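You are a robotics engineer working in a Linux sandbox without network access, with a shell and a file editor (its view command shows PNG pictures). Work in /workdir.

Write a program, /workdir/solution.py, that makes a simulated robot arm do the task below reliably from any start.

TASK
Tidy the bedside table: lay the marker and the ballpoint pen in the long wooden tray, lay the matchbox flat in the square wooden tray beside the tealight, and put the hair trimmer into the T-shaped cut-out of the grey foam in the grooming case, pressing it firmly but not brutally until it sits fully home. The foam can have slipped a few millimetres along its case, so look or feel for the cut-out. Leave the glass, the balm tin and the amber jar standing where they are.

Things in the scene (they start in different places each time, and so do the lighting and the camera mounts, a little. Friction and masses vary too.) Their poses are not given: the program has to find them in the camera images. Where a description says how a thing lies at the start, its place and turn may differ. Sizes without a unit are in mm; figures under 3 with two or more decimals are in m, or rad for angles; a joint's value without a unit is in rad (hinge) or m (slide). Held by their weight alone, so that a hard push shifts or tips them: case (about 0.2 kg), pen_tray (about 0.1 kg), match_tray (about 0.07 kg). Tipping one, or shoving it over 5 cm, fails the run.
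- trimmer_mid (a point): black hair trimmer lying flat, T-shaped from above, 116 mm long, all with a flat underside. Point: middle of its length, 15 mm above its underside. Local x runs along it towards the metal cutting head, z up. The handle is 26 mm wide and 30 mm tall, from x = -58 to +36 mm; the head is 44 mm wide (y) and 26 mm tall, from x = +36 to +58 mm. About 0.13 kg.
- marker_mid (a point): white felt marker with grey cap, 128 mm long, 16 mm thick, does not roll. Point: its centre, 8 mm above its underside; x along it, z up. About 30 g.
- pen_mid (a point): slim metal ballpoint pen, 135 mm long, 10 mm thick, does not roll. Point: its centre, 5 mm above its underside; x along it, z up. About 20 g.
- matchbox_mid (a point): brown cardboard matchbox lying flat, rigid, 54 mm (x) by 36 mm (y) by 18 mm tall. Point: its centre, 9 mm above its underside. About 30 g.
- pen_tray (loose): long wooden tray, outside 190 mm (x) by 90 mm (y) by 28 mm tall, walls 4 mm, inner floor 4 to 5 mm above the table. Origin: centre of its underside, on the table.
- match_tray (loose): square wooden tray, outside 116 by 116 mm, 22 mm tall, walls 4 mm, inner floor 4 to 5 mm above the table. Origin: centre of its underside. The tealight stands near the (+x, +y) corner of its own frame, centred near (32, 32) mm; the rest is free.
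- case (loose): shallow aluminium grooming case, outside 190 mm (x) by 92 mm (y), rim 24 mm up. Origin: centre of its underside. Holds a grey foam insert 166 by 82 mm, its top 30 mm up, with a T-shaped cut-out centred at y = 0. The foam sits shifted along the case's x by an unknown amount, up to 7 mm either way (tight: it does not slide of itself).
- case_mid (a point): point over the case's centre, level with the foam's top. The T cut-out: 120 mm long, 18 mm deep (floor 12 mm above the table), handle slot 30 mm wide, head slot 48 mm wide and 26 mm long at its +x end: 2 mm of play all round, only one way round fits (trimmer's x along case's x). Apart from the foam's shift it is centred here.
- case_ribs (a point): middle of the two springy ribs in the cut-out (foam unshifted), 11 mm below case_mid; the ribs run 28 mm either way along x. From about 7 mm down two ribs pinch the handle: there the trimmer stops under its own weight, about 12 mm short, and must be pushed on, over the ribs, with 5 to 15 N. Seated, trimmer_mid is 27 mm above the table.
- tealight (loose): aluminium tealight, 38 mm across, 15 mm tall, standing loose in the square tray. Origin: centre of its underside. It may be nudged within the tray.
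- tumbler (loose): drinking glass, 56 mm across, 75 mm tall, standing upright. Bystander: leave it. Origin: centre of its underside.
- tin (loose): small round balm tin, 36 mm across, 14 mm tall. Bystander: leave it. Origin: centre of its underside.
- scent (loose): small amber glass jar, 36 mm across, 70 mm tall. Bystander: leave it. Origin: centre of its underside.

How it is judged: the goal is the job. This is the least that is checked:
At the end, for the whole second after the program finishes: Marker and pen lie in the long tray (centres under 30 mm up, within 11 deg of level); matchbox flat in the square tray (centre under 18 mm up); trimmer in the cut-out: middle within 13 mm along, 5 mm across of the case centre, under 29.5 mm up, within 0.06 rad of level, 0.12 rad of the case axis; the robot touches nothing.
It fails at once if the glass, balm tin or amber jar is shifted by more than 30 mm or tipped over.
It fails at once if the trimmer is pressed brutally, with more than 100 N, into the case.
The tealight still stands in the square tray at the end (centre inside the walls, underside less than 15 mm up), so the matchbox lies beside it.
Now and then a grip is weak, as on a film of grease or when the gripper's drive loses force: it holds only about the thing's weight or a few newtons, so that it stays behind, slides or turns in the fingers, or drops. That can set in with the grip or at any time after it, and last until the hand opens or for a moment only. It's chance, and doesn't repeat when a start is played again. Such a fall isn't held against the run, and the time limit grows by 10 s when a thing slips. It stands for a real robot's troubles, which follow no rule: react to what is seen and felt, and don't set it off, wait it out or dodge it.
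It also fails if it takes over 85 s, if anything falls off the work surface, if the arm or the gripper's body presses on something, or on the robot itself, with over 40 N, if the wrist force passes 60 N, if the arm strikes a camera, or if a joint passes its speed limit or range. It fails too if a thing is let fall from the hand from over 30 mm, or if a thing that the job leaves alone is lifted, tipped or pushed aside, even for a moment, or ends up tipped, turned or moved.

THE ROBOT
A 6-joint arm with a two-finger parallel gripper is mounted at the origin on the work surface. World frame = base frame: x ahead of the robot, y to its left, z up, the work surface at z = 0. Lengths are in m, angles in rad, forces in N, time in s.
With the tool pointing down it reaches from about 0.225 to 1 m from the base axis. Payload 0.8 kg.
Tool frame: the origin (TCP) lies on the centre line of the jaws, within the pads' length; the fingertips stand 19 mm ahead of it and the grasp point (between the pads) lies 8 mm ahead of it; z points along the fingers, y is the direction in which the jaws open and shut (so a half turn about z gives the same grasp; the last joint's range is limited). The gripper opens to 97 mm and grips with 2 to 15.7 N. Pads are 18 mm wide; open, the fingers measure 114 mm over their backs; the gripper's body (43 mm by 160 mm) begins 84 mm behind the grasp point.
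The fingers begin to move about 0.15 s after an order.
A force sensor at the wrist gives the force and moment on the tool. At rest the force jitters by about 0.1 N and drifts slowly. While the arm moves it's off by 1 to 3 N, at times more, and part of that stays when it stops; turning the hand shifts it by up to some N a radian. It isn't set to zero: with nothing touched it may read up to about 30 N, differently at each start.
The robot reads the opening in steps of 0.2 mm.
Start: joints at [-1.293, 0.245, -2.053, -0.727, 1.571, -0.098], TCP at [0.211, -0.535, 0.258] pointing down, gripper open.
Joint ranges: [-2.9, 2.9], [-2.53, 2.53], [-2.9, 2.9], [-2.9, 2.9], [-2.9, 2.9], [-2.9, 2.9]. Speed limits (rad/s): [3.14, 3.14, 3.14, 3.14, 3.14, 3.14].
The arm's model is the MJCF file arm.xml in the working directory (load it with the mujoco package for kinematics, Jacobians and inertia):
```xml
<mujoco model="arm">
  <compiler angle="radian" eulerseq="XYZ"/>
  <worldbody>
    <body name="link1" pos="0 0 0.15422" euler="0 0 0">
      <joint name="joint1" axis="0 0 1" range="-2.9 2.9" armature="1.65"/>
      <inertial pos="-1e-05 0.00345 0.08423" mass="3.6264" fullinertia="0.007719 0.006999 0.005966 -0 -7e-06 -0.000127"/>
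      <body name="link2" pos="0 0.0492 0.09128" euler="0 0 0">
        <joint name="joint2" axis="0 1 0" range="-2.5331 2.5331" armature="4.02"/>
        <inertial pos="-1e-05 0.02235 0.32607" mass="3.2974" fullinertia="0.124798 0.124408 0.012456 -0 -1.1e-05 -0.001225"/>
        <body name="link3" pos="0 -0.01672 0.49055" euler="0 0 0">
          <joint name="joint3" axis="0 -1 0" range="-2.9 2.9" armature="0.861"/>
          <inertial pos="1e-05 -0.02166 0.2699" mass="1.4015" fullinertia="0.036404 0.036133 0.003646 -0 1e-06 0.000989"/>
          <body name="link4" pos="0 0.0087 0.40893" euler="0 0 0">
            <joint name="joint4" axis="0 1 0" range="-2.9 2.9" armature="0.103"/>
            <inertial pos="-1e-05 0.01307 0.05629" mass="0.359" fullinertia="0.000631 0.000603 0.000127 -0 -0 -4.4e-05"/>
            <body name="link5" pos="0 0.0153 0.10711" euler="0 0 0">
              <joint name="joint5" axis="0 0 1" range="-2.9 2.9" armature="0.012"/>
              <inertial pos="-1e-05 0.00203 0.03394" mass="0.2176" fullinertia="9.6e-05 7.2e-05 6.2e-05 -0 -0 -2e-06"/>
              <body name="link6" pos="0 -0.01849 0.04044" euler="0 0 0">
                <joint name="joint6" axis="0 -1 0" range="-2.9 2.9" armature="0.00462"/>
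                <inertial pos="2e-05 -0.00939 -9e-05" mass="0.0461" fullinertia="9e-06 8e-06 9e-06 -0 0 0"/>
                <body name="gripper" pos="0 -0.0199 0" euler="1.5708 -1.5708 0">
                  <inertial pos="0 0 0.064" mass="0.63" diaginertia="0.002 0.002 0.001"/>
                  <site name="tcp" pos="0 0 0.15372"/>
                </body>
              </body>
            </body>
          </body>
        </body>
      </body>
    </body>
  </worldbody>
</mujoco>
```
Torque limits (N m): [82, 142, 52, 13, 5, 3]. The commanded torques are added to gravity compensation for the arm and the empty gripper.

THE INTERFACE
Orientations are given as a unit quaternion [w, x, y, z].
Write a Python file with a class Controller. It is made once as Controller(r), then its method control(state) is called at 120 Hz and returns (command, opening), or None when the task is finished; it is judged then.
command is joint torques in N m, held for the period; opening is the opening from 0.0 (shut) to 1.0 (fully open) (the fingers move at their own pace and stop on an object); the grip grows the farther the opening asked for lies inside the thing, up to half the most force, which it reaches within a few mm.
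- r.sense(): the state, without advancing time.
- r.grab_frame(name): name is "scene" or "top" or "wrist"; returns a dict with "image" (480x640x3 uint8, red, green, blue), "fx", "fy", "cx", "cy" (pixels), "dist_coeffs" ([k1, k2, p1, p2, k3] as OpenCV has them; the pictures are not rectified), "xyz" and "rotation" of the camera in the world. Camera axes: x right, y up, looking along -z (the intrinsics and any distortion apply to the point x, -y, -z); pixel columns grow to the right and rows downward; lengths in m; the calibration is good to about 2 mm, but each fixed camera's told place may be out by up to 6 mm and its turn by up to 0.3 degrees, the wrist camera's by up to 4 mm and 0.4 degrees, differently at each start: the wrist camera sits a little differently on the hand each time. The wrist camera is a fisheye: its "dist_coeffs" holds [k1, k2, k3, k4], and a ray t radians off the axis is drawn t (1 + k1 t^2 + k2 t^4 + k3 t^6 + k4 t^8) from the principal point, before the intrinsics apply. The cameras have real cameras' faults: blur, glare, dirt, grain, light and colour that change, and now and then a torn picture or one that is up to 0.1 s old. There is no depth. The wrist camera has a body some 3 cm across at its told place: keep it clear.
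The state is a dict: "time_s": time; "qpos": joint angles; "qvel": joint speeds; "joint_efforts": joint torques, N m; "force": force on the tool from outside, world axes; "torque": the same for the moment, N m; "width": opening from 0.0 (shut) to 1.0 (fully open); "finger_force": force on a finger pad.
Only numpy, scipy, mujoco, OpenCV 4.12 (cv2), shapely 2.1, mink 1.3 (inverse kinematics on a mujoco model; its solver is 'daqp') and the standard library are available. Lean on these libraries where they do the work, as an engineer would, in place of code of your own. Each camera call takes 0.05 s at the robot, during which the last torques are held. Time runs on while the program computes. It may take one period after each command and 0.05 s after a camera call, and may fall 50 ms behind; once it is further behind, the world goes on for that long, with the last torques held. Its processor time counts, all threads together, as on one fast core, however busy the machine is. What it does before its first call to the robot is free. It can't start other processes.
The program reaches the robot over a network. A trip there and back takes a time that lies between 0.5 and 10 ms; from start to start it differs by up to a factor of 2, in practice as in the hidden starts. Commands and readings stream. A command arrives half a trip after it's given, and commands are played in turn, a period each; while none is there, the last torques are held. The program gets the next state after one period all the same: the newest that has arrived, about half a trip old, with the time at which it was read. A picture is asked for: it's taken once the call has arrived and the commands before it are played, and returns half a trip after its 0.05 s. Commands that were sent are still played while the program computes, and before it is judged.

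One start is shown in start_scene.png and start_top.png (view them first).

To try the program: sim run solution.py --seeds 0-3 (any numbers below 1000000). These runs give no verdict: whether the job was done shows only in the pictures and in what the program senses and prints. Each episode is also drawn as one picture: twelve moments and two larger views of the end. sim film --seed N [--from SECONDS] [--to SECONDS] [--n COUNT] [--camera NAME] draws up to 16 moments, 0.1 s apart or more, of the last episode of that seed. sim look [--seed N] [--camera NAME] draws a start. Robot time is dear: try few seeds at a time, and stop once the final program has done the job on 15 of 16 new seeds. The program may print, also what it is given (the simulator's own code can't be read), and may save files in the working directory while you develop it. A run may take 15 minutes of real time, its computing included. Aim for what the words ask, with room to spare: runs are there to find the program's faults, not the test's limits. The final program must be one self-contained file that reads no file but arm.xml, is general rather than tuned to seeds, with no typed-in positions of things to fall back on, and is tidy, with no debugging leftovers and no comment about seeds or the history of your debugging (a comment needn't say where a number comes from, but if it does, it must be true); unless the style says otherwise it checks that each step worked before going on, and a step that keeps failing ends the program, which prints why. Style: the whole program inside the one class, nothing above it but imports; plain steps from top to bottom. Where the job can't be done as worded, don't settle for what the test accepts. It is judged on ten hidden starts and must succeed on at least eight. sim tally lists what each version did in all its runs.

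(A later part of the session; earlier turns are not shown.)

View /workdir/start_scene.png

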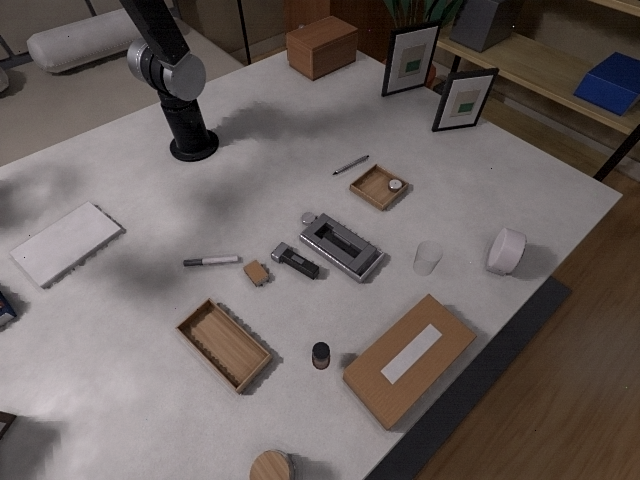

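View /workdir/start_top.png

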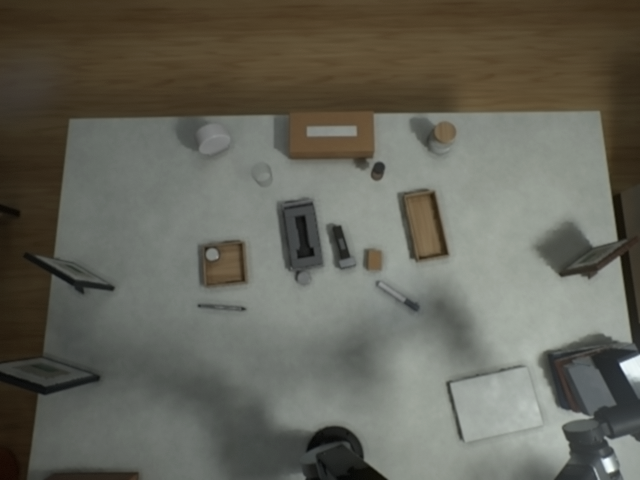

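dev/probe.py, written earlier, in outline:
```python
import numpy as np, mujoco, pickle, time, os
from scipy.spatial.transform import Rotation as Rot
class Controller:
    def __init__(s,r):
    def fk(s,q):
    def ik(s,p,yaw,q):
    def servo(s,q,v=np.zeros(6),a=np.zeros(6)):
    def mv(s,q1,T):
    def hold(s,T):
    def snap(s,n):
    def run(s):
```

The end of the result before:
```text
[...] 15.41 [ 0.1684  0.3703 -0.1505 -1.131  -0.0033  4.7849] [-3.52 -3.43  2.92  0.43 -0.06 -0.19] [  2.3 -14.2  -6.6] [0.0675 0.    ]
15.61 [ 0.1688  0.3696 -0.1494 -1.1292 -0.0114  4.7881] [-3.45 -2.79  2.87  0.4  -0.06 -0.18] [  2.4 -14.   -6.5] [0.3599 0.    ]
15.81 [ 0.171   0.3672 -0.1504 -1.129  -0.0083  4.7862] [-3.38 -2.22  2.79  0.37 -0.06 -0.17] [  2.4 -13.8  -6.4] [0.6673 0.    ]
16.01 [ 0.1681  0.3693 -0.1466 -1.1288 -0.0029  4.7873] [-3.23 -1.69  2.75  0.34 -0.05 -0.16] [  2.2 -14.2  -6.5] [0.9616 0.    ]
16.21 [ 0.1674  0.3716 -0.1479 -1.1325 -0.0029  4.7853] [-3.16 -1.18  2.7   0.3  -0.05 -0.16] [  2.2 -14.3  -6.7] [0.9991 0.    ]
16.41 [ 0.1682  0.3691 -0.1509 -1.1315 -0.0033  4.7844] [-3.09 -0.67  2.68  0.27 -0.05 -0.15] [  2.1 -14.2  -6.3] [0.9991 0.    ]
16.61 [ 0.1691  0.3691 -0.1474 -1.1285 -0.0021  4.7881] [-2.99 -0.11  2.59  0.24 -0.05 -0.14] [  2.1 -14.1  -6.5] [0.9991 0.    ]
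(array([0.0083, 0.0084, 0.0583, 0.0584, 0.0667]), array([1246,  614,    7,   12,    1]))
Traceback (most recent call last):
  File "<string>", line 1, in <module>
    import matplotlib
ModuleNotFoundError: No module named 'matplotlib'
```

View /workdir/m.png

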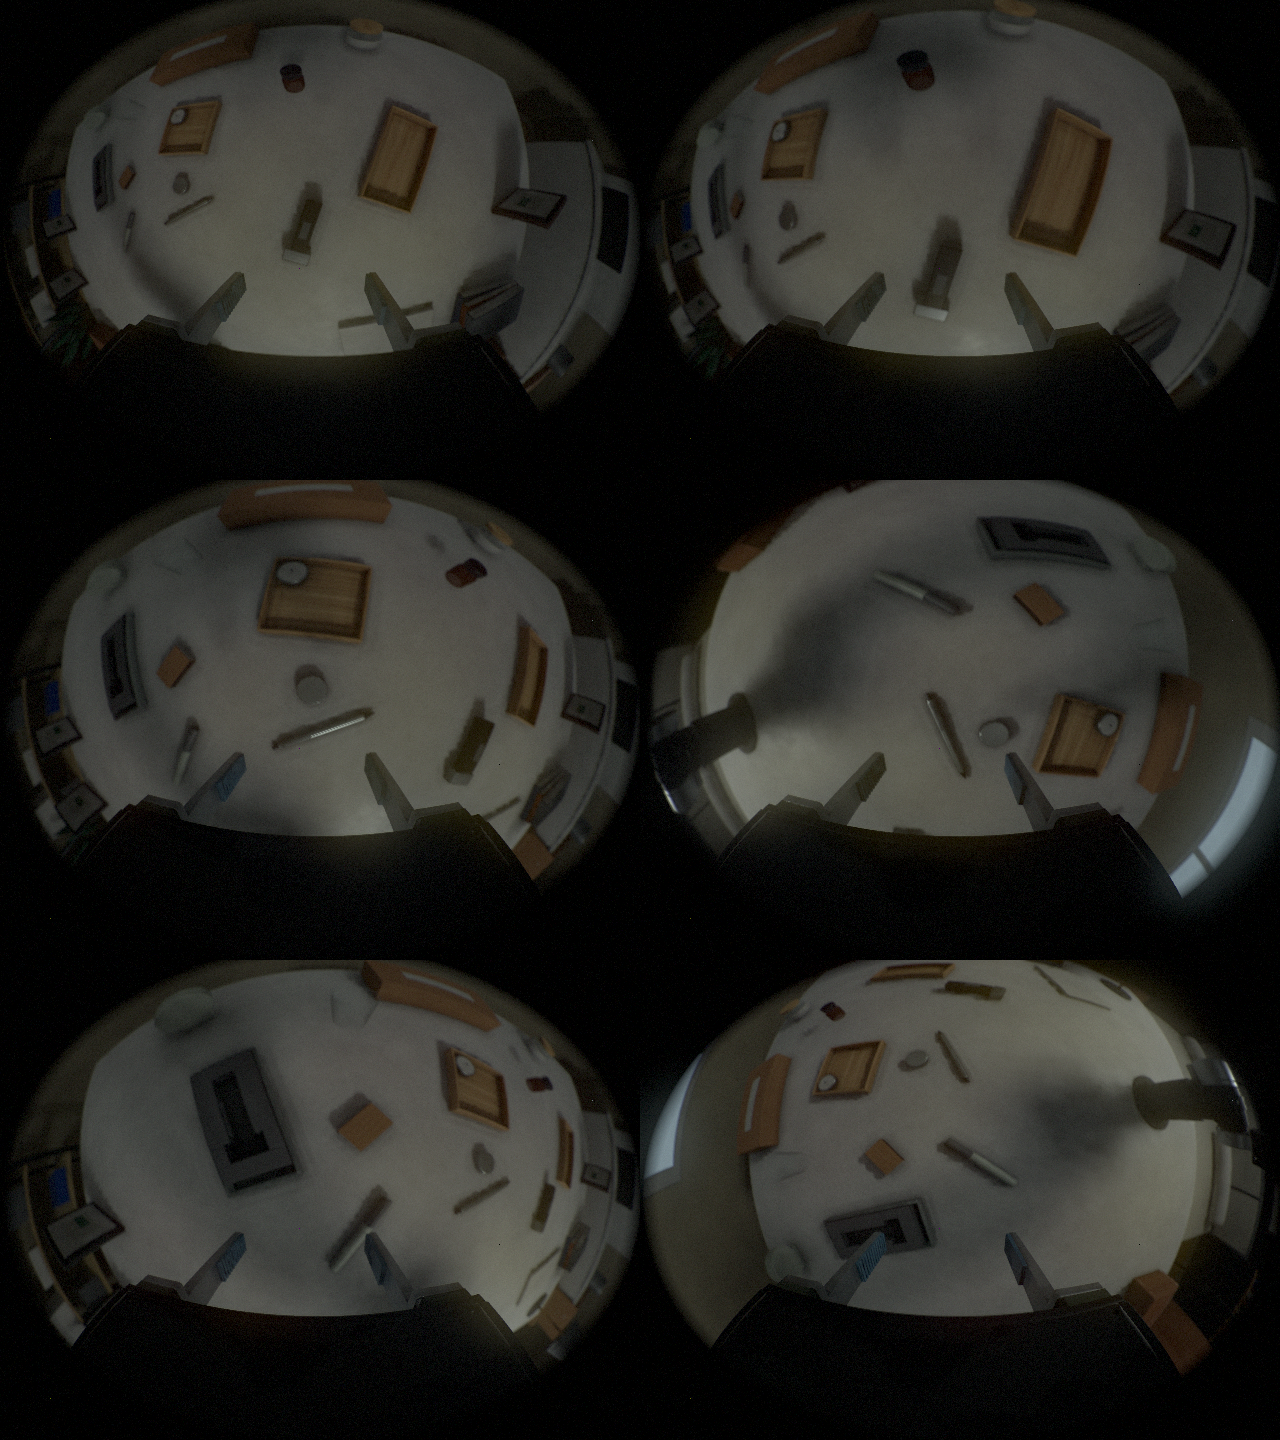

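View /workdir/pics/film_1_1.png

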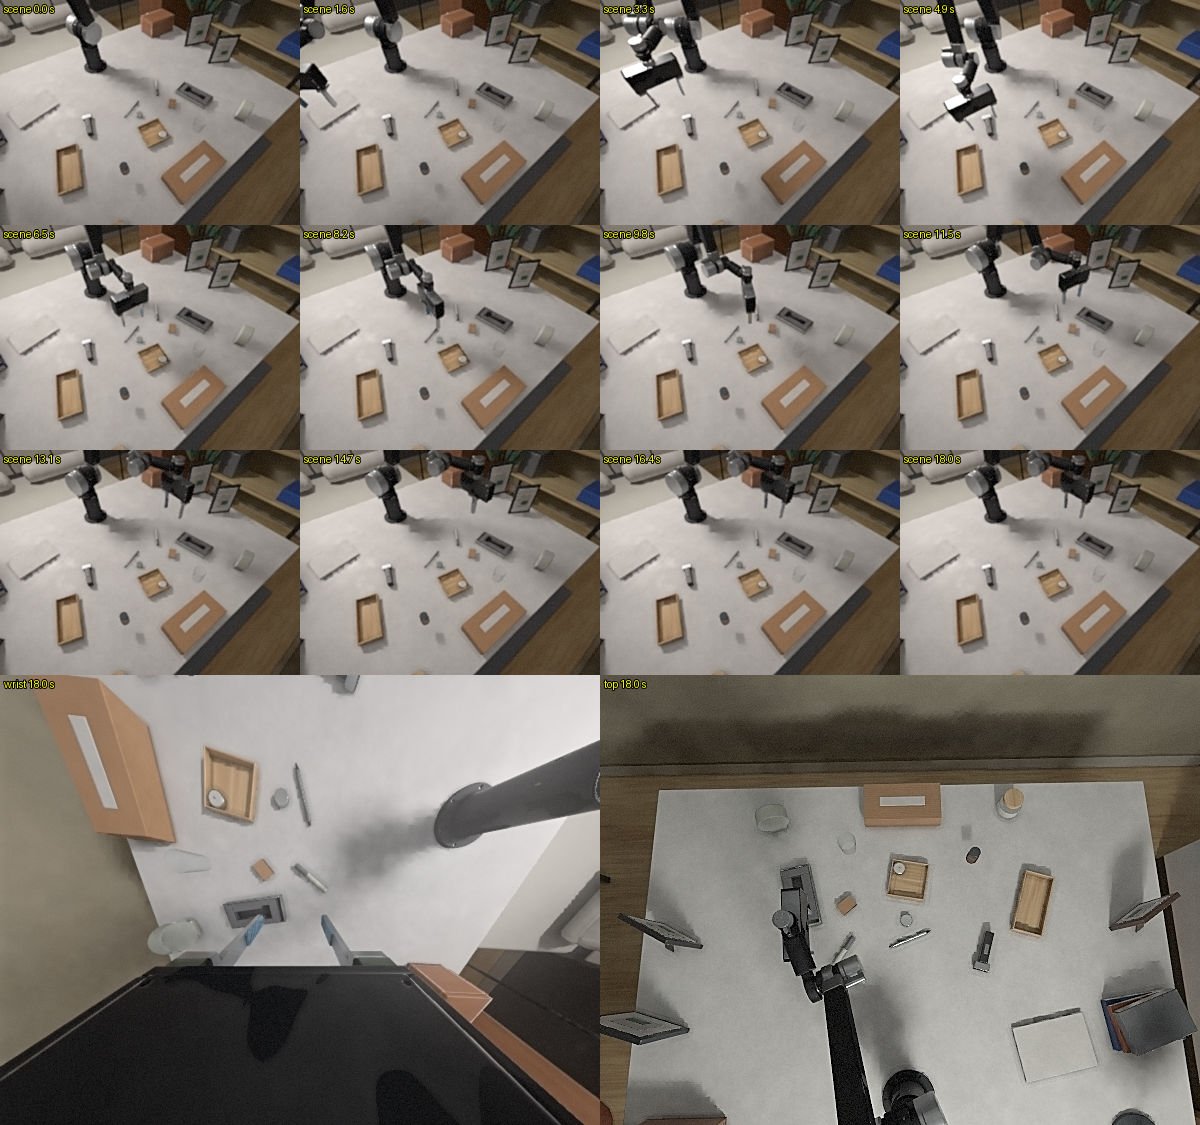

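```bash
cd /workdir; cat > dev/snap.py <<'E'
import numpy as np, pickle, time
class Controller:
    def __init__(s,r): s.r=r
    def control(s,st):
        F=[dict(s.r.grab_frame(n),name=n) for n in ['top','scene']*3+['wrist']]
        fn=f'dev/d/snap_{time.time():.3f}.pk'; print(fn)
        pickle.dump((F,st),open(fn,'wb'))
E
time sim run dev/snap.py --seeds 0-19 | grep -E "^seed.*ran|snap_" | paste - - | tee dev/snaps.txt
cat > dev/fr.py <<'E'
import pickle,numpy as np
F,L=pickle.load(open('dev/d/probe0.pk','rb'))
v=L[:,13:19];tau=L[:,19:25];a=L[:,39:45]
import sys; sys.path.insert(0,'dev'); import probe,mujoco
from scipy.signal import savgol_filter
c=probe.Controller(None); acc=savgol_filter(v,9,2,deriv=1,delta=1/120,axis=0); R=[]
for i in range(len(L)):
    c.d.qpos[:]=L[i,7:13];c.d.qvel[:]=v[i];c.d.qacc[:]=acc[i];c.m.opt.gravity[:]=0;mujoco.mj_inverse(c.m,c.d);R.append(tau[max(i-1,0)]-c.d.qfrc_inverse)
R=np.array(R)
for j in range(6):
    k=np.abs(v[:,j])>.03
    if k.sum()<5: continue
    A=np.c_[np.sign(v[k,j]),v[k,j],np.ones(k.sum())];x=np.linalg.lstsq(A,R[k,j],rcond=None)[0];print(j,x,(A@x-R[k,j]).std())
M=np.zeros((6,6))
for i in range(6): mujoco.mj_mulM(c.m,c.d,M[i],np.eye(6)[i])
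print(M.round(4)); print(v[-100:].std(0), L[-100:,25:31].std(0))
E
python dev/fr.py
```

```text
seed 0: ran (1.66 s)	    dev/d/snap_1799217239.295.pk
seed 1: ran (1.65 s)	    dev/d/snap_1799217238.476.pk
seed 2: ran (1.65 s)	    dev/d/snap_1799217238.032.pk
seed 3: ran (1.66 s)	    dev/d/snap_1799217237.579.pk
seed 4: ran (1.66 s)	    dev/d/snap_1799217243.532.pk
seed 5: ran (1.65 s)	    dev/d/snap_1799217243.428.pk
seed 6: ran (1.65 s)	    dev/d/snap_1799217245.426.pk
seed 7: ran (1.66 s)	    dev/d/snap_1799217246.480.pk
seed 8: ran (1.66 s)	    dev/d/snap_1799217250.065.pk
seed 9: ran (1.65 s)	    dev/d/snap_1799217250.683.pk
seed 10: ran (1.65 s)	    dev/d/snap_1799217252.745.pk
seed 11: ran (1.66 s)	    dev/d/snap_1799217253.192.pk
seed 12: ran (1.66 s)	    dev/d/snap_1799217257.449.pk
seed 13: ran (1.66 s)	    dev/d/snap_1799217258.264.pk
seed 14: ran (1.65 s)	    dev/d/snap_1799217259.855.pk
seed 15: ran (1.65 s)	    dev/d/snap_1799217260.280.pk
seed 16: ran (1.65 s)	    dev/d/snap_1799217264.634.pk
seed 17: ran (1.66 s)	    dev/d/snap_1799217265.529.pk
seed 18: ran (1.65 s)	    dev/d/snap_1799217266.793.pk
seed 19: ran (1.65 s)	    dev/d/snap_1799217266.885.pk
0 [2.32278426 4.01659318 2.32278426] 0.04601195724624478
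1 [10.05029495  7.57461063  0.01036029] 0.12766892978986405
2 [ 3.59713648  1.93255605 -0.0400015 ] 0.05892579748842139
3 [ 8.40087159e-01  3.41175833e-01 -2.12944428e-04] 0.005300143759976237
5 [ 2.29358777e-01  1.82654746e-01 -2.22867259e-05] 0.00408341437255639
[[ 2.1414e+00 -8.7000e-02 -2.9200e-02  3.7000e-03  3.3400e-02 -1.0000e-03]
 [-8.7000e-02  5.0488e+00 -2.0440e-01  7.4800e-02 -0.0000e+00  0.0000e+00]
 [-2.9200e-02 -2.0440e-01  1.3546e+00 -8.7700e-02  0.0000e+00  0.0000e+00]
 [ 3.7000e-03  7.4800e-02 -8.7700e-02  1.3250e-01 -0.0000e+00 -0.0000e+00]
 [ 3.3400e-02 -0.0000e+00  0.0000e+00 -0.0000e+00  2.0700e-02 -0.0000e+00]
 [-1.0000e-03  0.0000e+00  0.0000e+00 -0.0000e+00 -0.0000e+00  5.6000e-03]]
[0.00042851 0.00045852 0.00041497 0.00038432 0.00043862 0.00047843] [0.12652088 0.11889133 0.12417187 0.00417509 0.00475917 0.00431938]

real	0m34.701s
user	0m0.038s
sys	0m0.004s
```

```bash
cd /workdir; awk '{print "mv "$6" dev/d/s"$2}' dev/snaps.txt | sed 's/:$/.pk/' | sh; cat > dev/u.py <<'E'
import pickle,numpy as np,cv2
from scipy.spatial.transform import Rotation as Rot
np.set_printoptions(precision=4,suppress=True,linewidth=160)
def proj(f,P):
    R=Rot.from_quat(f['rotation'],scalar_first=True).as_matrix()
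    c=(P-f['xyz'])@R*[1,-1,-1]; k=f['dist_coeffs']
    if len(k)==4:
        r=np.hypot(c[...,0],c[...,1])+1e-12;t=np.arctan2(r,c[...,2]); s=t*(1+k[0]*t**2+k[1]*t**4+k[2]*t**6+k[3]*t**8)/r
    else:
        r2=(c[...,0]**2+c[...,1]**2)/c[...,2]**2; s=(1+k[0]*r2+k[1]*r2**2+k[4]*r2**3)/c[...,2]
    return np.stack([f['fx']*c[...,0]*s+f['cx'],f['fy']*c[...,1]*s+f['cy']],-1)
def ortho(f,im,z=.015,res=.002,x=(.2,.82),y=(-.52,.52)):
    X,Y=np.meshgrid(np.arange(x[1],x[0],-res),np.arange(y[1],y[0],-res),indexing='ij')
    uv=proj(f,np.stack([X,Y,X*0+z],-1)).astype('f4')
    return cv2.remap(im,uv[...,0],uv[...,1],cv2.INTER_CUBIC)
def tile(ims,n):
    ims=list(ims)+[ims[0]*0]*(-len(ims)%n)
    return np.vstack([np.hstack(ims[i:i+n]) for i in range(0,len(ims),n)])
E
cat > dev/a2.py <<'E'
from u import *
for name in ['top','scene']:
  o=[]
  for s in range(20):
    F,st=pickle.load(open(f'dev/d/s{s}.pk','rb')); F=[f for f in F if f['name']==name]
    im=np.median([f['image'] for f in F],0).astype('f4'); a=ortho(F[0],im)
    a=a/np.median(a,(0,1))*170; a=np.clip(a,0,255).astype('u1')[...,::-1].copy(); cv2.putText(a,str(s),(5,20),0,.7,(0,0,255),2); o.append(a)
    if s<6: print(F[0]['xyz'],F[0]['fx'],F[0]['dist_coeffs'])
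  cv2.imwrite(f'm_{name}.png',tile(o,4))
E
python dev/a2.py
```

View /workdir/m_top.png

View /workdir/m_scene.png

```text
[0.3455 0.0111 1.1729] 426.15999999999997 [-0.05  0.06  0.    0.    0.  ]
[0.328  0.0217 1.1939] 426.15999999999997 [-0.05  0.06  0.    0.    0.  ]
[0.3394 0.0387 1.1992] 426.15999999999997 [-0.05  0.06  0.    0.    0.  ]
[0.3524 0.0219 1.2001] 426.15999999999997 [-0.05  0.06  0.    0.    0.  ]
[0.329  0.0086 1.1973] 426.15999999999997 [-0.05  0.06  0.    0.    0.  ]
[0.3379 0.0336 1.185 ] 426.15999999999997 [-0.05  0.06  0.    0.    0.  ]
[ 0.9152 -0.2418  0.7226] 348.66666666666663 [0. 0. 0. 0. 0.]
[ 0.918  -0.2632  0.6842] 348.66666666666663 [0. 0. 0. 0. 0.]
[ 0.9345 -0.2356  0.7083] 348.66666666666663 [0. 0. 0. 0. 0.]
[ 0.9337 -0.251   0.7096] 348.66666666666663 [0. 0. 0. 0. 0.]
[ 0.9313 -0.226   0.7092] 348.66666666666663 [0. 0. 0. 0. 0.]
[ 0.9215 -0.254   0.7084] 348.66666666666663 [0. 0. 0. 0. 0.]
```

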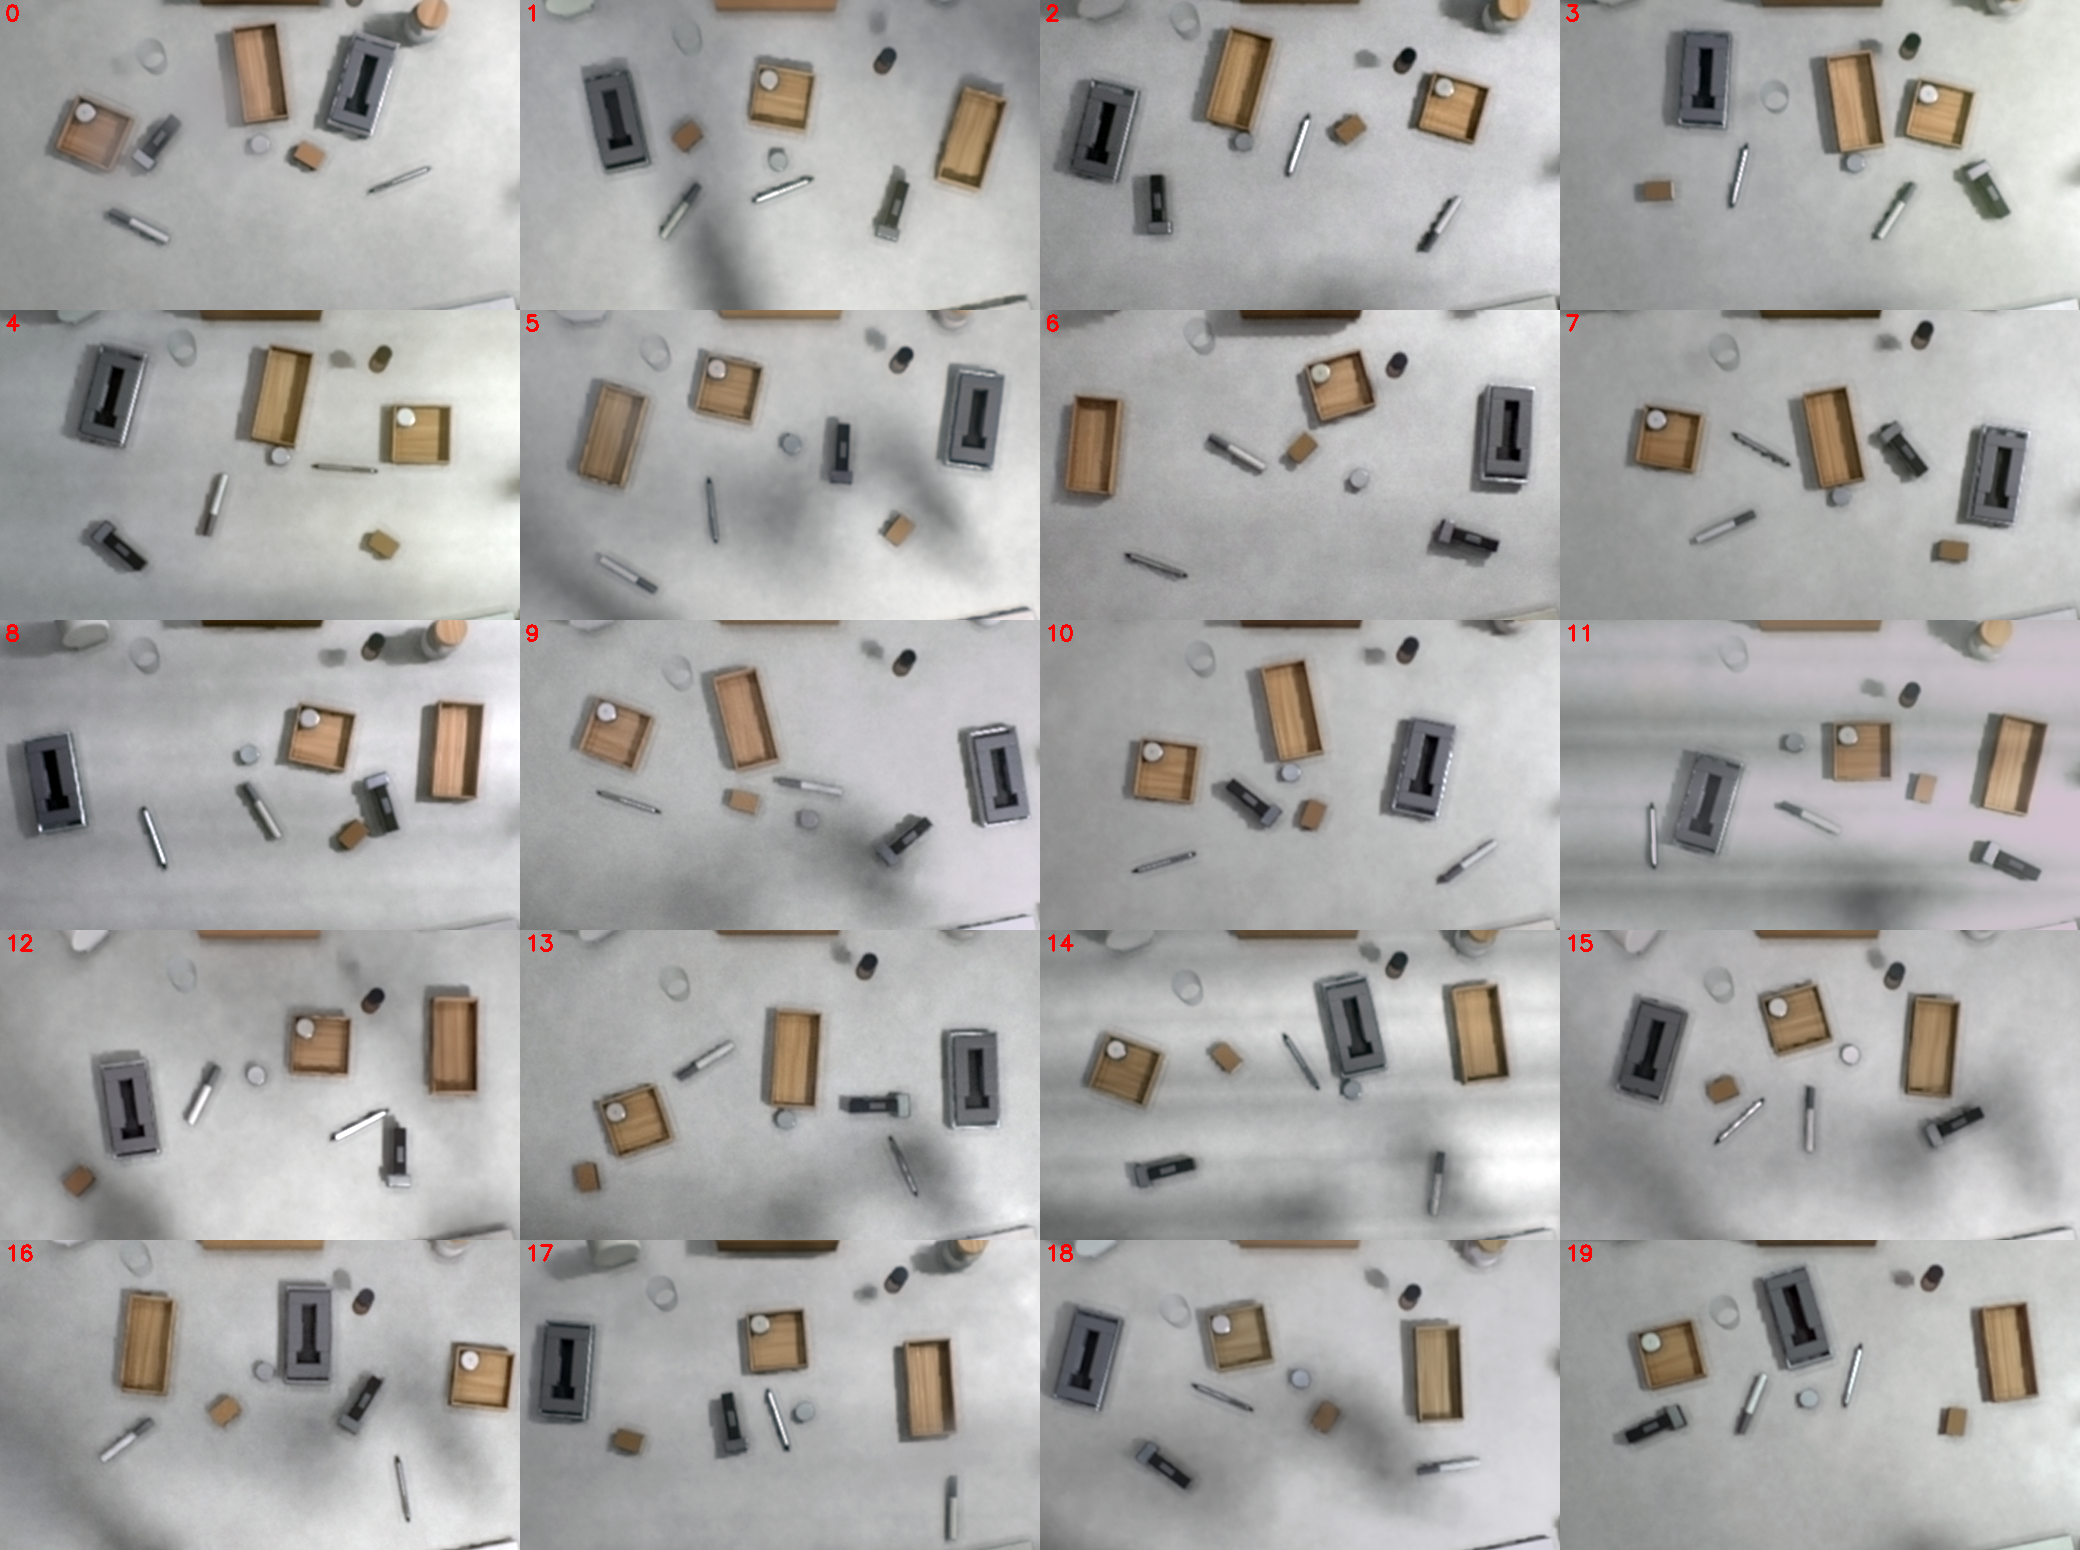

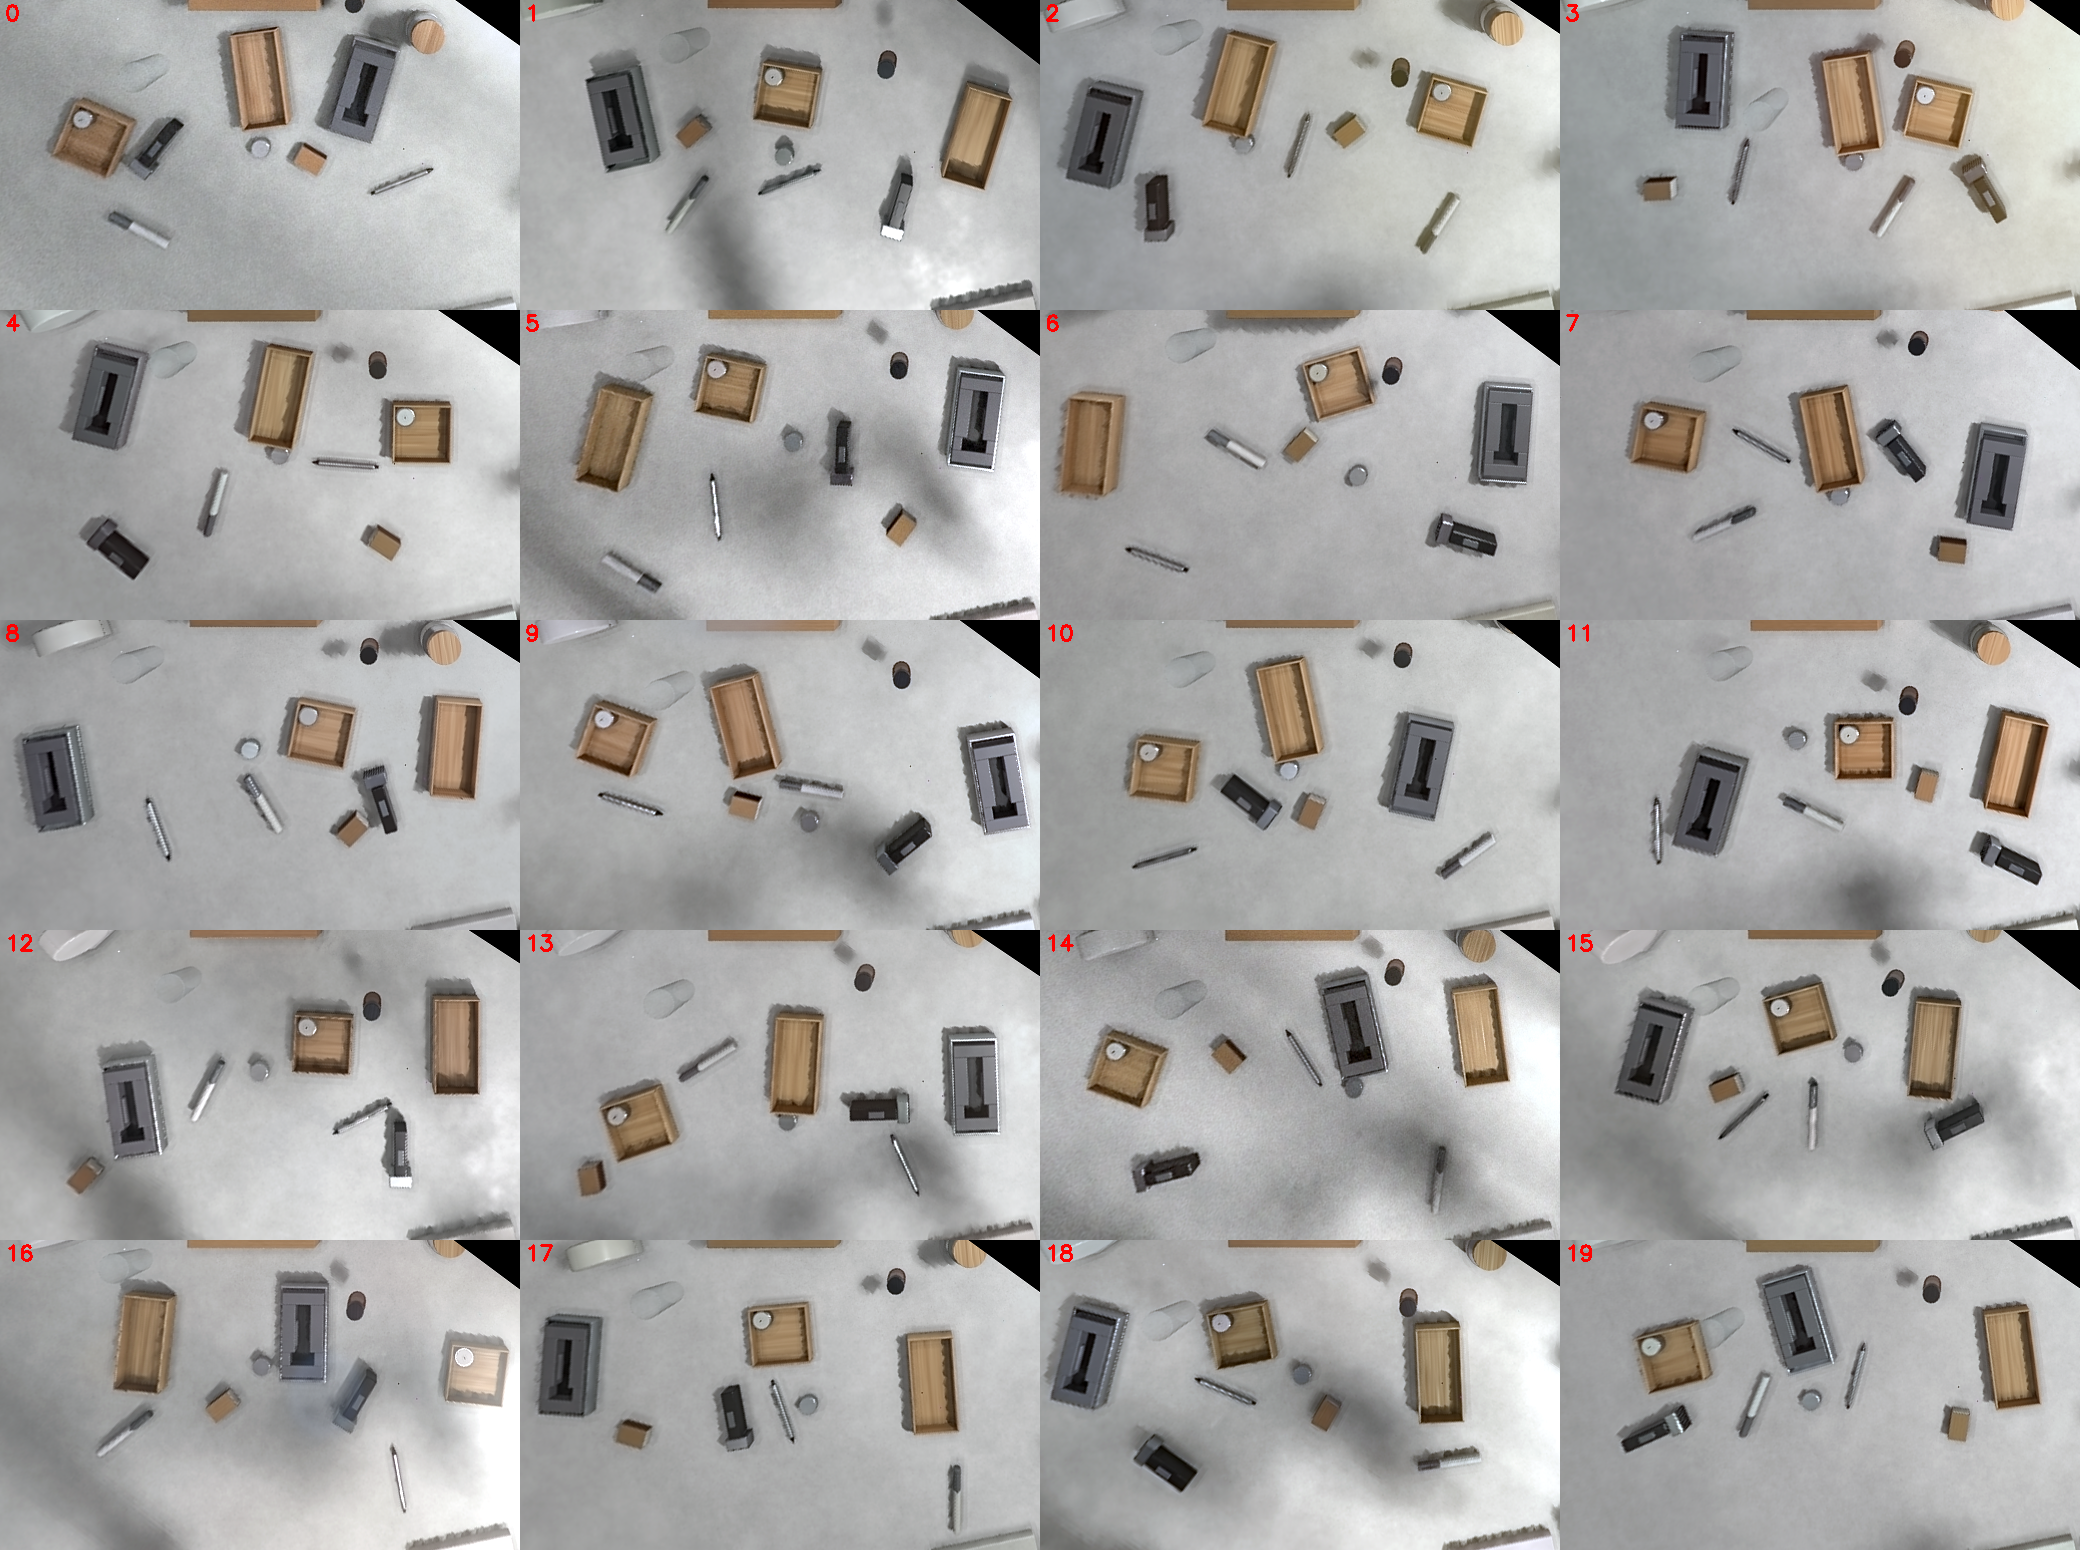

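```bash
cd /workdir; cat > dev/det.py <<'E'
from u import *
import time
cv2.setNumThreads(1)
# rects: x0,x1,halfwidth, L, C
LOOK={
 'pen_tray':[(-95,95,45,-.4,.8)],
 'match_tray':[(-58,58,58,-.4,.8)],
 'case':[(-95,95,46,-.7,0),(-60,60,15,-1.6,0),(34,60,24,-1.6,0)],
 'trimmer':[(-58,36,13,-1.5,0),(36,58,22,-.7,0)],
 'matchbox':[(-27,27,18,-.4,.8)],
 'marker':[(-64,64,11,-.2,0),(-64,20,6,.15,0),(20,64,8,-.7,0)],
 'pen':[(-67,67,5,-.5,0)],
}
def feats(f,im,c,half,z,res):
    gx=np.arange(-half[0],half[0],res);gy=np.arange(-half[1],half[1],res)
    X,Y=np.meshgrid(c[0]+gx,c[1]+gy)
    uv=proj(f,np.stack([X,Y,X*0+z],-1)).astype('f4')
    a=np.log(cv2.remap(im,uv,None,cv2.INTER_LINEAR,borderMode=cv2.BORDER_REPLICATE)+8)
    return a
if __name__=='__main__':
  for name in ['top','scene']:
    o=[]
    for s in range(0,20,2):
        F,st=pickle.load(open(f'dev/d/s{s}.pk','rb')); F=[f for f in F if f['name']==name]
        im=np.median([f['image'] for f in F],0).astype('f4')
        o.append(np.clip(im/np.median(im[150:300,200:450],(0,1))*170,0,255))
EOF
E
cat > dev/ctl.py <<'E'
import numpy as np,mujoco,collections
np.set_printoptions(precision=2,suppress=True,linewidth=160)
FC=np.array([4.6,10,3.6,.84,.15,.23]);B=np.array([4,7.6,1.9,.34,.1,.18])
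def run(fs,delay):
    m=mujoco.MjModel.from_xml_path('arm.xml');m.opt.gravity[:]=0;m.opt.timestep=1/960;m.dof_frictionloss[:]=FC*fs;m.dof_damping[:]=B*fs;m.opt.noslip_iterations=5;m.opt.integrator=3
    m.dof_solimp[:,:2]=.9999;m.dof_solref[:,0]=.003
    d=mujoco.MjData(m);q0=np.array([-.6,.43,-2.3,-1.17,1.57,-.6]);d.qpos[:]=q0;mujoco.mj_forward(m,d)
    M=np.zeros((6,6))
    for i in range(6): mujoco.mj_mulM(m,d,M[i],np.eye(6)[i])
    hist=collections.deque([(q0,q0*0)]*(delay+1),maxlen=delay+1);I=np.zeros(6);fr=np.ones(6)*.9;out=[];prev=(q0,q0*0)
    for dq,T in [([1,-.1,-.1,.1,0,2],1.4),([0,.1,-.05,-.15,0,0],.7),([.004,-.004,.004,.005,0,.02],.3),([-.5,-.1,.05,.15,0,-1],1.)]:
        dq=np.array(dq);E=[]
        for i in range(int((T+.5)*120)):
            u=min(1,i/120/T);q=q0+dq*(10*u**3-15*u**4+6*u**5);v=dq*30*u*u*(1-u)**2/T;a=dq*(60*u-180*u*u+120*u**3)/T/T
            qm,vm=hist[0];e=prev[0]-qm;ev=prev[1]-vm;prev=(q,v)
            fb=M@(400*e+28*ev)+np.array([0,0,0,20,3,3])*e
            I=np.clip(I+fb*5/120,-.6*FC,.6*FC)
            tau=M@a+fb+I+B*v+.8*FC*np.tanh((v+np.array([20,20,20,20,10,10])*e)/.02)
            d.qfrc_applied[:]=tau
            for k in range(8): mujoco.mj_step(m,d);hist.append((d.qpos.copy(),d.qvel.copy()))
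            E.append(q-d.qpos)
        E=np.array(E)*1000;n=int(T*120);q0=q0+dq
        print(fs,delay,abs(E).max(0),E[n],E[n+18],abs(E[-20:]).max(0))
for fs in [.6,1,1.4]:
    for dl in [1,14]: run(fs,dl)
E
python dev/ctl.py
```

```text
0.6 1 [ 2.36  0.78  0.81  1.35  0.   21.92] [ 0.74 -0.77 -0.78  1.01 -0.    8.42] [ 0.74 -0.64 -0.66  0.88 -0.    4.33] [0.71 0.52 0.55 0.75 0.   3.1 ]
0.6 1 [0.57 0.59 1.88 2.54 0.   2.6 ] [ 0.28  0.41 -0.52 -0.84 -0.    1.68] [ 0.24  0.41 -0.52 -0.84 -0.    1.57] [0.21 0.41 0.52 0.84 0.   1.45]
0.6 1 [0.81 0.41 0.52 1.14 0.   9.24] [ 0.04 -0.32  0.43  0.41 -0.   -0.75] [ 0.04 -0.32  0.43  0.41 -0.   -0.6 ] [0.04 0.32 0.43 0.41 0.   0.6 ]
0.6 1 [ 1.53  1.47  1.52  3.56  0.   15.91] [-0.7  -0.57  0.89  1.12 -0.   -9.1 ] [-0.7  -0.57  0.75  1.12 -0.   -4.6 ] [0.7  0.57 0.62 1.12 0.   3.17]
0.6 14 [20.5   2.07  1.89  3.32  0.   58.46] [ 0.99 -0.77 -0.74  0.92 -0.    8.97] [ 0.78 -0.64 -0.63  0.87 -0.    4.28] [0.64 0.5  0.54 0.77 0.   3.11]
0.6 14 [0.53 4.32 3.23 7.47 0.   2.5 ] [ 0.26  0.55 -0.51 -0.96 -0.    1.64] [ 0.22  0.55 -0.51 -0.96 -0.    1.51] [0.19 0.55 0.51 0.96 0.   1.4 ]
0.6 14 [ 1.5   0.75  0.92  2.92  0.   11.48] [-0.71 -0.12  0.15  0.24 -0.    1.47] [-0.71 -0.12  0.15  0.24 -0.    1.18] [0.71 0.12 0.15 0.24 0.   1.18]
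0.6 14 [14.69  3.06  2.4   6.06  0.   39.24] [-1.12 -0.58  0.94  1.12 -0.   -9.88] [-0.84 -0.58  0.76  1.12 -0.   -4.52] [0.67 0.58 0.63 1.12 0.   3.17]
1 1 [1.44 0.94 1.1  1.65 0.01 5.58] [ 0.18 -0.75 -0.76  0.99 -0.    0.38] [ 0.18 -0.62 -0.66  0.87 -0.    0.38] [0.18 0.51 0.55 0.75 0.   0.38]
1 1 [0.18 2.67 1.8  6.56 0.   0.38] [ 0.18  0.48 -0.48 -1.03 -0.    0.38] [ 0.18  0.48 -0.48 -1.03 -0.    0.38] [0.18 0.48 0.48 1.03 0.   0.38]
1 1 [0.5  2.14 2.89 3.97 0.   2.99] [ 0.29 -1.55  2.44  3.97 -0.   -0.63] [ 0.29 -1.08  1.38  3.91 -0.   -0.63] [0.29 0.79 1.   2.05 0.   0.63]
1 1 [ 2.25  0.88  0.9   1.54  0.   11.5 ] [-0.22 -0.51  0.89  1.01 -0.   -0.49] [-0.22 -0.51  0.76  1.01 -0.   -0.49] [0.22 0.51 0.62 1.01 0.   0.49]
1 14 [19.77  1.84  1.67  1.74  0.01 39.89] [ 0.39 -0.75 -0.72  0.9  -0.    1.17] [ 0.39 -0.63 -0.63  0.88 -0.    1.17] [0.39 0.51 0.53 0.76 0.   1.17]
1 14 [0.39 3.   3.13 5.38 0.   1.17] [ 0.39  0.63 -0.45 -1.13 -0.    1.17] [ 0.39  0.63 -0.45 -1.13 -0.    1.17] [0.39 0.63 0.45 1.13 0.   1.17]
1 14 [1.15 2.14 2.67 3.96 0.   8.83] [-0.1  -1.54  2.08  3.96 -0.   -2.76] [-0.1  -1.08  1.37  3.92 -0.   -2.76] [0.1  0.8  1.   2.09 0.   2.76]
1 14 [13.43  2.91  2.06  4.29  0.   27.34] [-0.58 -0.51  0.93  0.98 -0.   -0.93] [-0.58 -0.51  0.75  0.98 -0.   -0.93] [0.58 0.51 0.63 0.98 0.   0.93]
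1.4 1 [ 1.87  2.05  2.61  4.38  0.01 33.77] [ 0.48 -0.87 -0.97  1.2  -0.    2.71] [ 0.48 -0.87 -0.97  1.2  -0.    2.71] [0.48 0.87 0.97 1.2  0.   2.71]
1.4 1 [ 0.48  4.09  0.98 12.42  0.    2.71] [ 0.48  0.46 -0.65 -1.18 -0.    2.71] [ 0.48  0.46 -0.65 -1.18 -0.    2.71] [0.48 0.46 0.65 1.18 0.   2.71]
1.4 1 [0.7  3.42 3.35 3.82 0.   2.71] [ 0.66 -3.24  3.35  3.82 -0.    1.67] [ 0.66 -1.56  2.93  3.82 -0.    1.67] [0.66 1.04 1.48 3.82 0.   1.67]
1.4 1 [ 3.78  0.96  1.12  5.35  0.01 40.05] [-0.55 -0.59  0.91  1.13 -0.   -2.97] [-0.55 -0.59  0.91  1.13 -0.   -2.81] [0.55 0.59 0.91 1.13 0.   2.81]
1.4 14 [17.72  1.78  2.33  4.09  0.01 16.44] [ 0.69 -0.91 -1.    1.22 -0.    1.36] [ 0.69 -0.91 -1.    1.22 -0.    1.36] [0.69 0.91 1.   1.22 0.   1.36]
1.4 14 [ 0.69  2.88  1.74 10.87  0.    1.36] [ 0.69  0.61 -0.6  -1.28 -0.    1.36] [ 0.69  0.61 -0.6  -1.28 -0.    1.36] [0.69 0.61 0.6  1.28 0.   1.36]
1.4 14 [0.77 3.33 3.4  3.72 0.   1.59] [ 0.66 -3.2   3.4   3.72 -0.    0.88] [ 0.66 -1.52  2.72  3.72 -0.    0.88] [0.66 1.03 1.45 3.72 0.   0.88]
1.4 14 [12.38  2.38  1.61  5.3   0.01 33.76] [-0.84 -0.56  0.92  1.04 -0.   -1.49] [-0.84 -0.56  0.92  1.04 -0.   -1.49] [0.84 0.56 0.92 1.04 0.   1.49]
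```

```bash
cd /workdir; python - <<'E'
s=open('dev/ctl.py').read()
s=s.replace("""            I=np.clip(I+fb*5/120,-.6*FC,.6*FC)
            tau=M@a+fb+I+B*v+.8*FC*np.tanh((v+np.array([20,20,20,20,10,10])*e)/.02)""","""            sg=np.tanh((v+np.array([15,15,15,10,5,3])*e)/.005)
            fr=np.clip(fr+fb*sg*4/120/FC,.4,1.6)
            tau=M@a+fb+B*v+fr*FC*sg""").replace("E.append(q-d.qpos)","E.append(q-d.qpos)")
open('dev/ctl.py','w').write(s)
E
python dev/ctl.py
```

```text
0.6 1 [ 2.96  1.19  1.38  2.4   0.   30.76] [ 0.48 -0.18 -0.07  0.14 -0.    5.94] [ 0.47 -0.18 -0.07  0.14 -0.    3.67] [0.4  0.18 0.07 0.14 0.   2.72]
0.6 1 [0.36 0.62 0.53 1.12 0.   2.35] [ 0.28  0.16 -0.13 -0.38 -0.    1.74] [ 0.27  0.16 -0.13 -0.38 -0.    1.67] [0.26 0.16 0.13 0.38 0.   1.6 ]
0.6 1 [0.98 0.16 0.19 0.38 0.   7.66] [-0.2  -0.07  0.04  0.09 -0.   -2.86] [-0.2  -0.07  0.04  0.09 -0.   -1.54] [0.2  0.07 0.04 0.09 0.   1.54]
0.6 1 [ 1.99  0.34  0.49  0.57  0.   18.74] [-0.51 -0.15  0.34  0.36 -0.   -6.07] [-0.47 -0.15  0.34  0.36 -0.   -3.85] [0.41 0.15 0.34 0.36 0.   2.76]
0.6 14 [21.45  2.11  2.06  3.7   0.   67.3 ] [ 0.8  -0.17 -0.03  0.12 -0.    6.19] [ 0.27 -0.17 -0.03  0.12 -0.    3.57] [0.27 0.17 0.03 0.12 0.   2.74]
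0.6 14 [0.27 4.42 2.24 6.82 0.   2.26] [ 0.27  0.45 -0.21 -0.72 -0.    1.74] [ 0.27  0.39 -0.21 -0.72 -0.    1.66] [0.27 0.36 0.21 0.72 0.   1.6 ]
0.6 14 [ 1.35  0.98  0.82  1.51  0.   10.34] [-0.17  0.19 -0.07 -0.39 -0.   -2.97] [-0.17  0.19 -0.07 -0.39 -0.    0.17] [0.17 0.19 0.07 0.39 0.   0.17]
0.6 14 [14.82  2.97  1.79  4.57  0.   44.6 ] [-0.99 -0.21  0.35  0.41 -0.   -6.14] [-0.23 -0.21  0.35  0.41 -0.   -3.71] [0.23 0.21 0.35 0.41 0.   2.79]
1 1 [1.45 0.41 0.52 0.85 0.01 2.63] [ 0.   -0.2  -0.12  0.16 -0.   -0.09] [ 0.   -0.2  -0.12  0.16 -0.   -0.09] [0.   0.2  0.12 0.16 0.   0.09]
1 1 [0.   0.53 0.56 0.82 0.   0.09] [ 0.    0.03 -0.1  -0.   -0.   -0.09] [ 0.    0.03 -0.1  -0.   -0.   -0.09] [0.   0.03 0.1  0.   0.   0.09]
1 1 [0.18 0.13 0.19 0.26 0.   0.53] [ 0.06 -0.08  0.06  0.13 -0.    0.03] [ 0.06 -0.08  0.06  0.13 -0.    0.03] [0.06 0.08 0.06 0.13 0.   0.03]
1 1 [1.04 0.29 0.47 0.41 0.   1.93] [-0.01 -0.08  0.34  0.14 -0.   -0.02] [-0.01 -0.08  0.34  0.14 -0.   -0.02] [0.01 0.08 0.34 0.14 0.   0.02]
1 14 [19.83  1.82  1.61  1.72  0.01 39.93] [ 0.36 -0.17 -0.06  0.11 -0.    1.01] [ 0.36 -0.17 -0.06  0.11 -0.    1.01] [0.36 0.17 0.06 0.11 0.   1.01]
1 14 [0.36 4.22 2.18 6.32 0.   1.01] [ 0.3   0.27 -0.14 -0.26 -0.    1.01] [ 0.29  0.27 -0.14 -0.26 -0.    1.01] [0.29 0.27 0.14 0.26 0.   1.01]
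1 14 [1.73 0.88 0.73 0.97 0.   3.92] [ 0.24  0.12 -0.04 -0.03 -0.   -1.58] [ 0.25  0.12 -0.04 -0.03 -0.   -1.58] [0.25 0.12 0.04 0.03 0.   1.58]
1 14 [14.25  2.81  1.75  4.14  0.   29.03] [-0.47 -0.11  0.34  0.16 -0.   -0.55] [-0.36 -0.11  0.34  0.16 -0.   -0.55] [0.36 0.11 0.34 0.16 0.   0.55]
1.4 1 [ 1.59  1.83  2.35  3.95  0.01 24.96] [-0.34 -0.2  -0.15  0.16 -0.   -2.84] [-0.34 -0.2  -0.15  0.16 -0.   -1.39] [0.34 0.2  0.15 0.16 0.   1.39]
1.4 1 [0.34 0.49 0.59 0.72 0.   1.39] [-0.34 -0.08 -0.06  0.35 -0.   -1.39] [-0.34 -0.08 -0.06  0.35 -0.   -1.39] [0.34 0.08 0.06 0.35 0.   1.39]
1.4 1 [0.7  0.24 0.25 0.84 0.   5.66] [-0.11 -0.04  0.07 -0.19 -0.   -3.1 ] [-0.11 -0.04  0.07 -0.19 -0.   -1.98] [0.11 0.04 0.07 0.19 0.   1.98]
1.4 1 [ 1.02  0.3   0.45  0.68  0.01 14.64] [ 0.32 -0.02  0.34 -0.09 -0.    2.98] [ 0.32 -0.02  0.34 -0.09 -0.    1.43] [0.32 0.02 0.34 0.09 0.   1.43]
1.4 14 [18.76  1.59  2.04  3.65  0.01 14.17] [-0.22 -0.16 -0.08  0.11 -0.   -3.33] [-0.22 -0.16 -0.08  0.11 -0.    0.97] [0.22 0.16 0.08 0.11 0.   0.97]
1.4 14 [0.22 4.02 2.09 5.81 0.   0.97] [-0.22  0.09 -0.08  0.2  -0.    0.97] [-0.22  0.09 -0.08  0.2  -0.    0.97] [0.22 0.09 0.08 0.2  0.   0.97]
1.4 14 [1.25 0.73 0.75 1.32 0.   7.4 ] [-0.14  0.04 -0.   -0.15 -0.   -3.17] [-0.14  0.04 -0.   -0.15 -0.   -0.2 ] [0.14 0.04 0.   0.15 0.   0.2 ]
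1.4 14 [13.31  2.64  1.73  3.89  0.01 11.53] [ 0.14 -0.01  0.32 -0.12 -0.    3.45] [ 0.14 -0.01  0.32 -0.12 -0.   -1.09] [0.14 0.01 0.32 0.12 0.   1.09]
```

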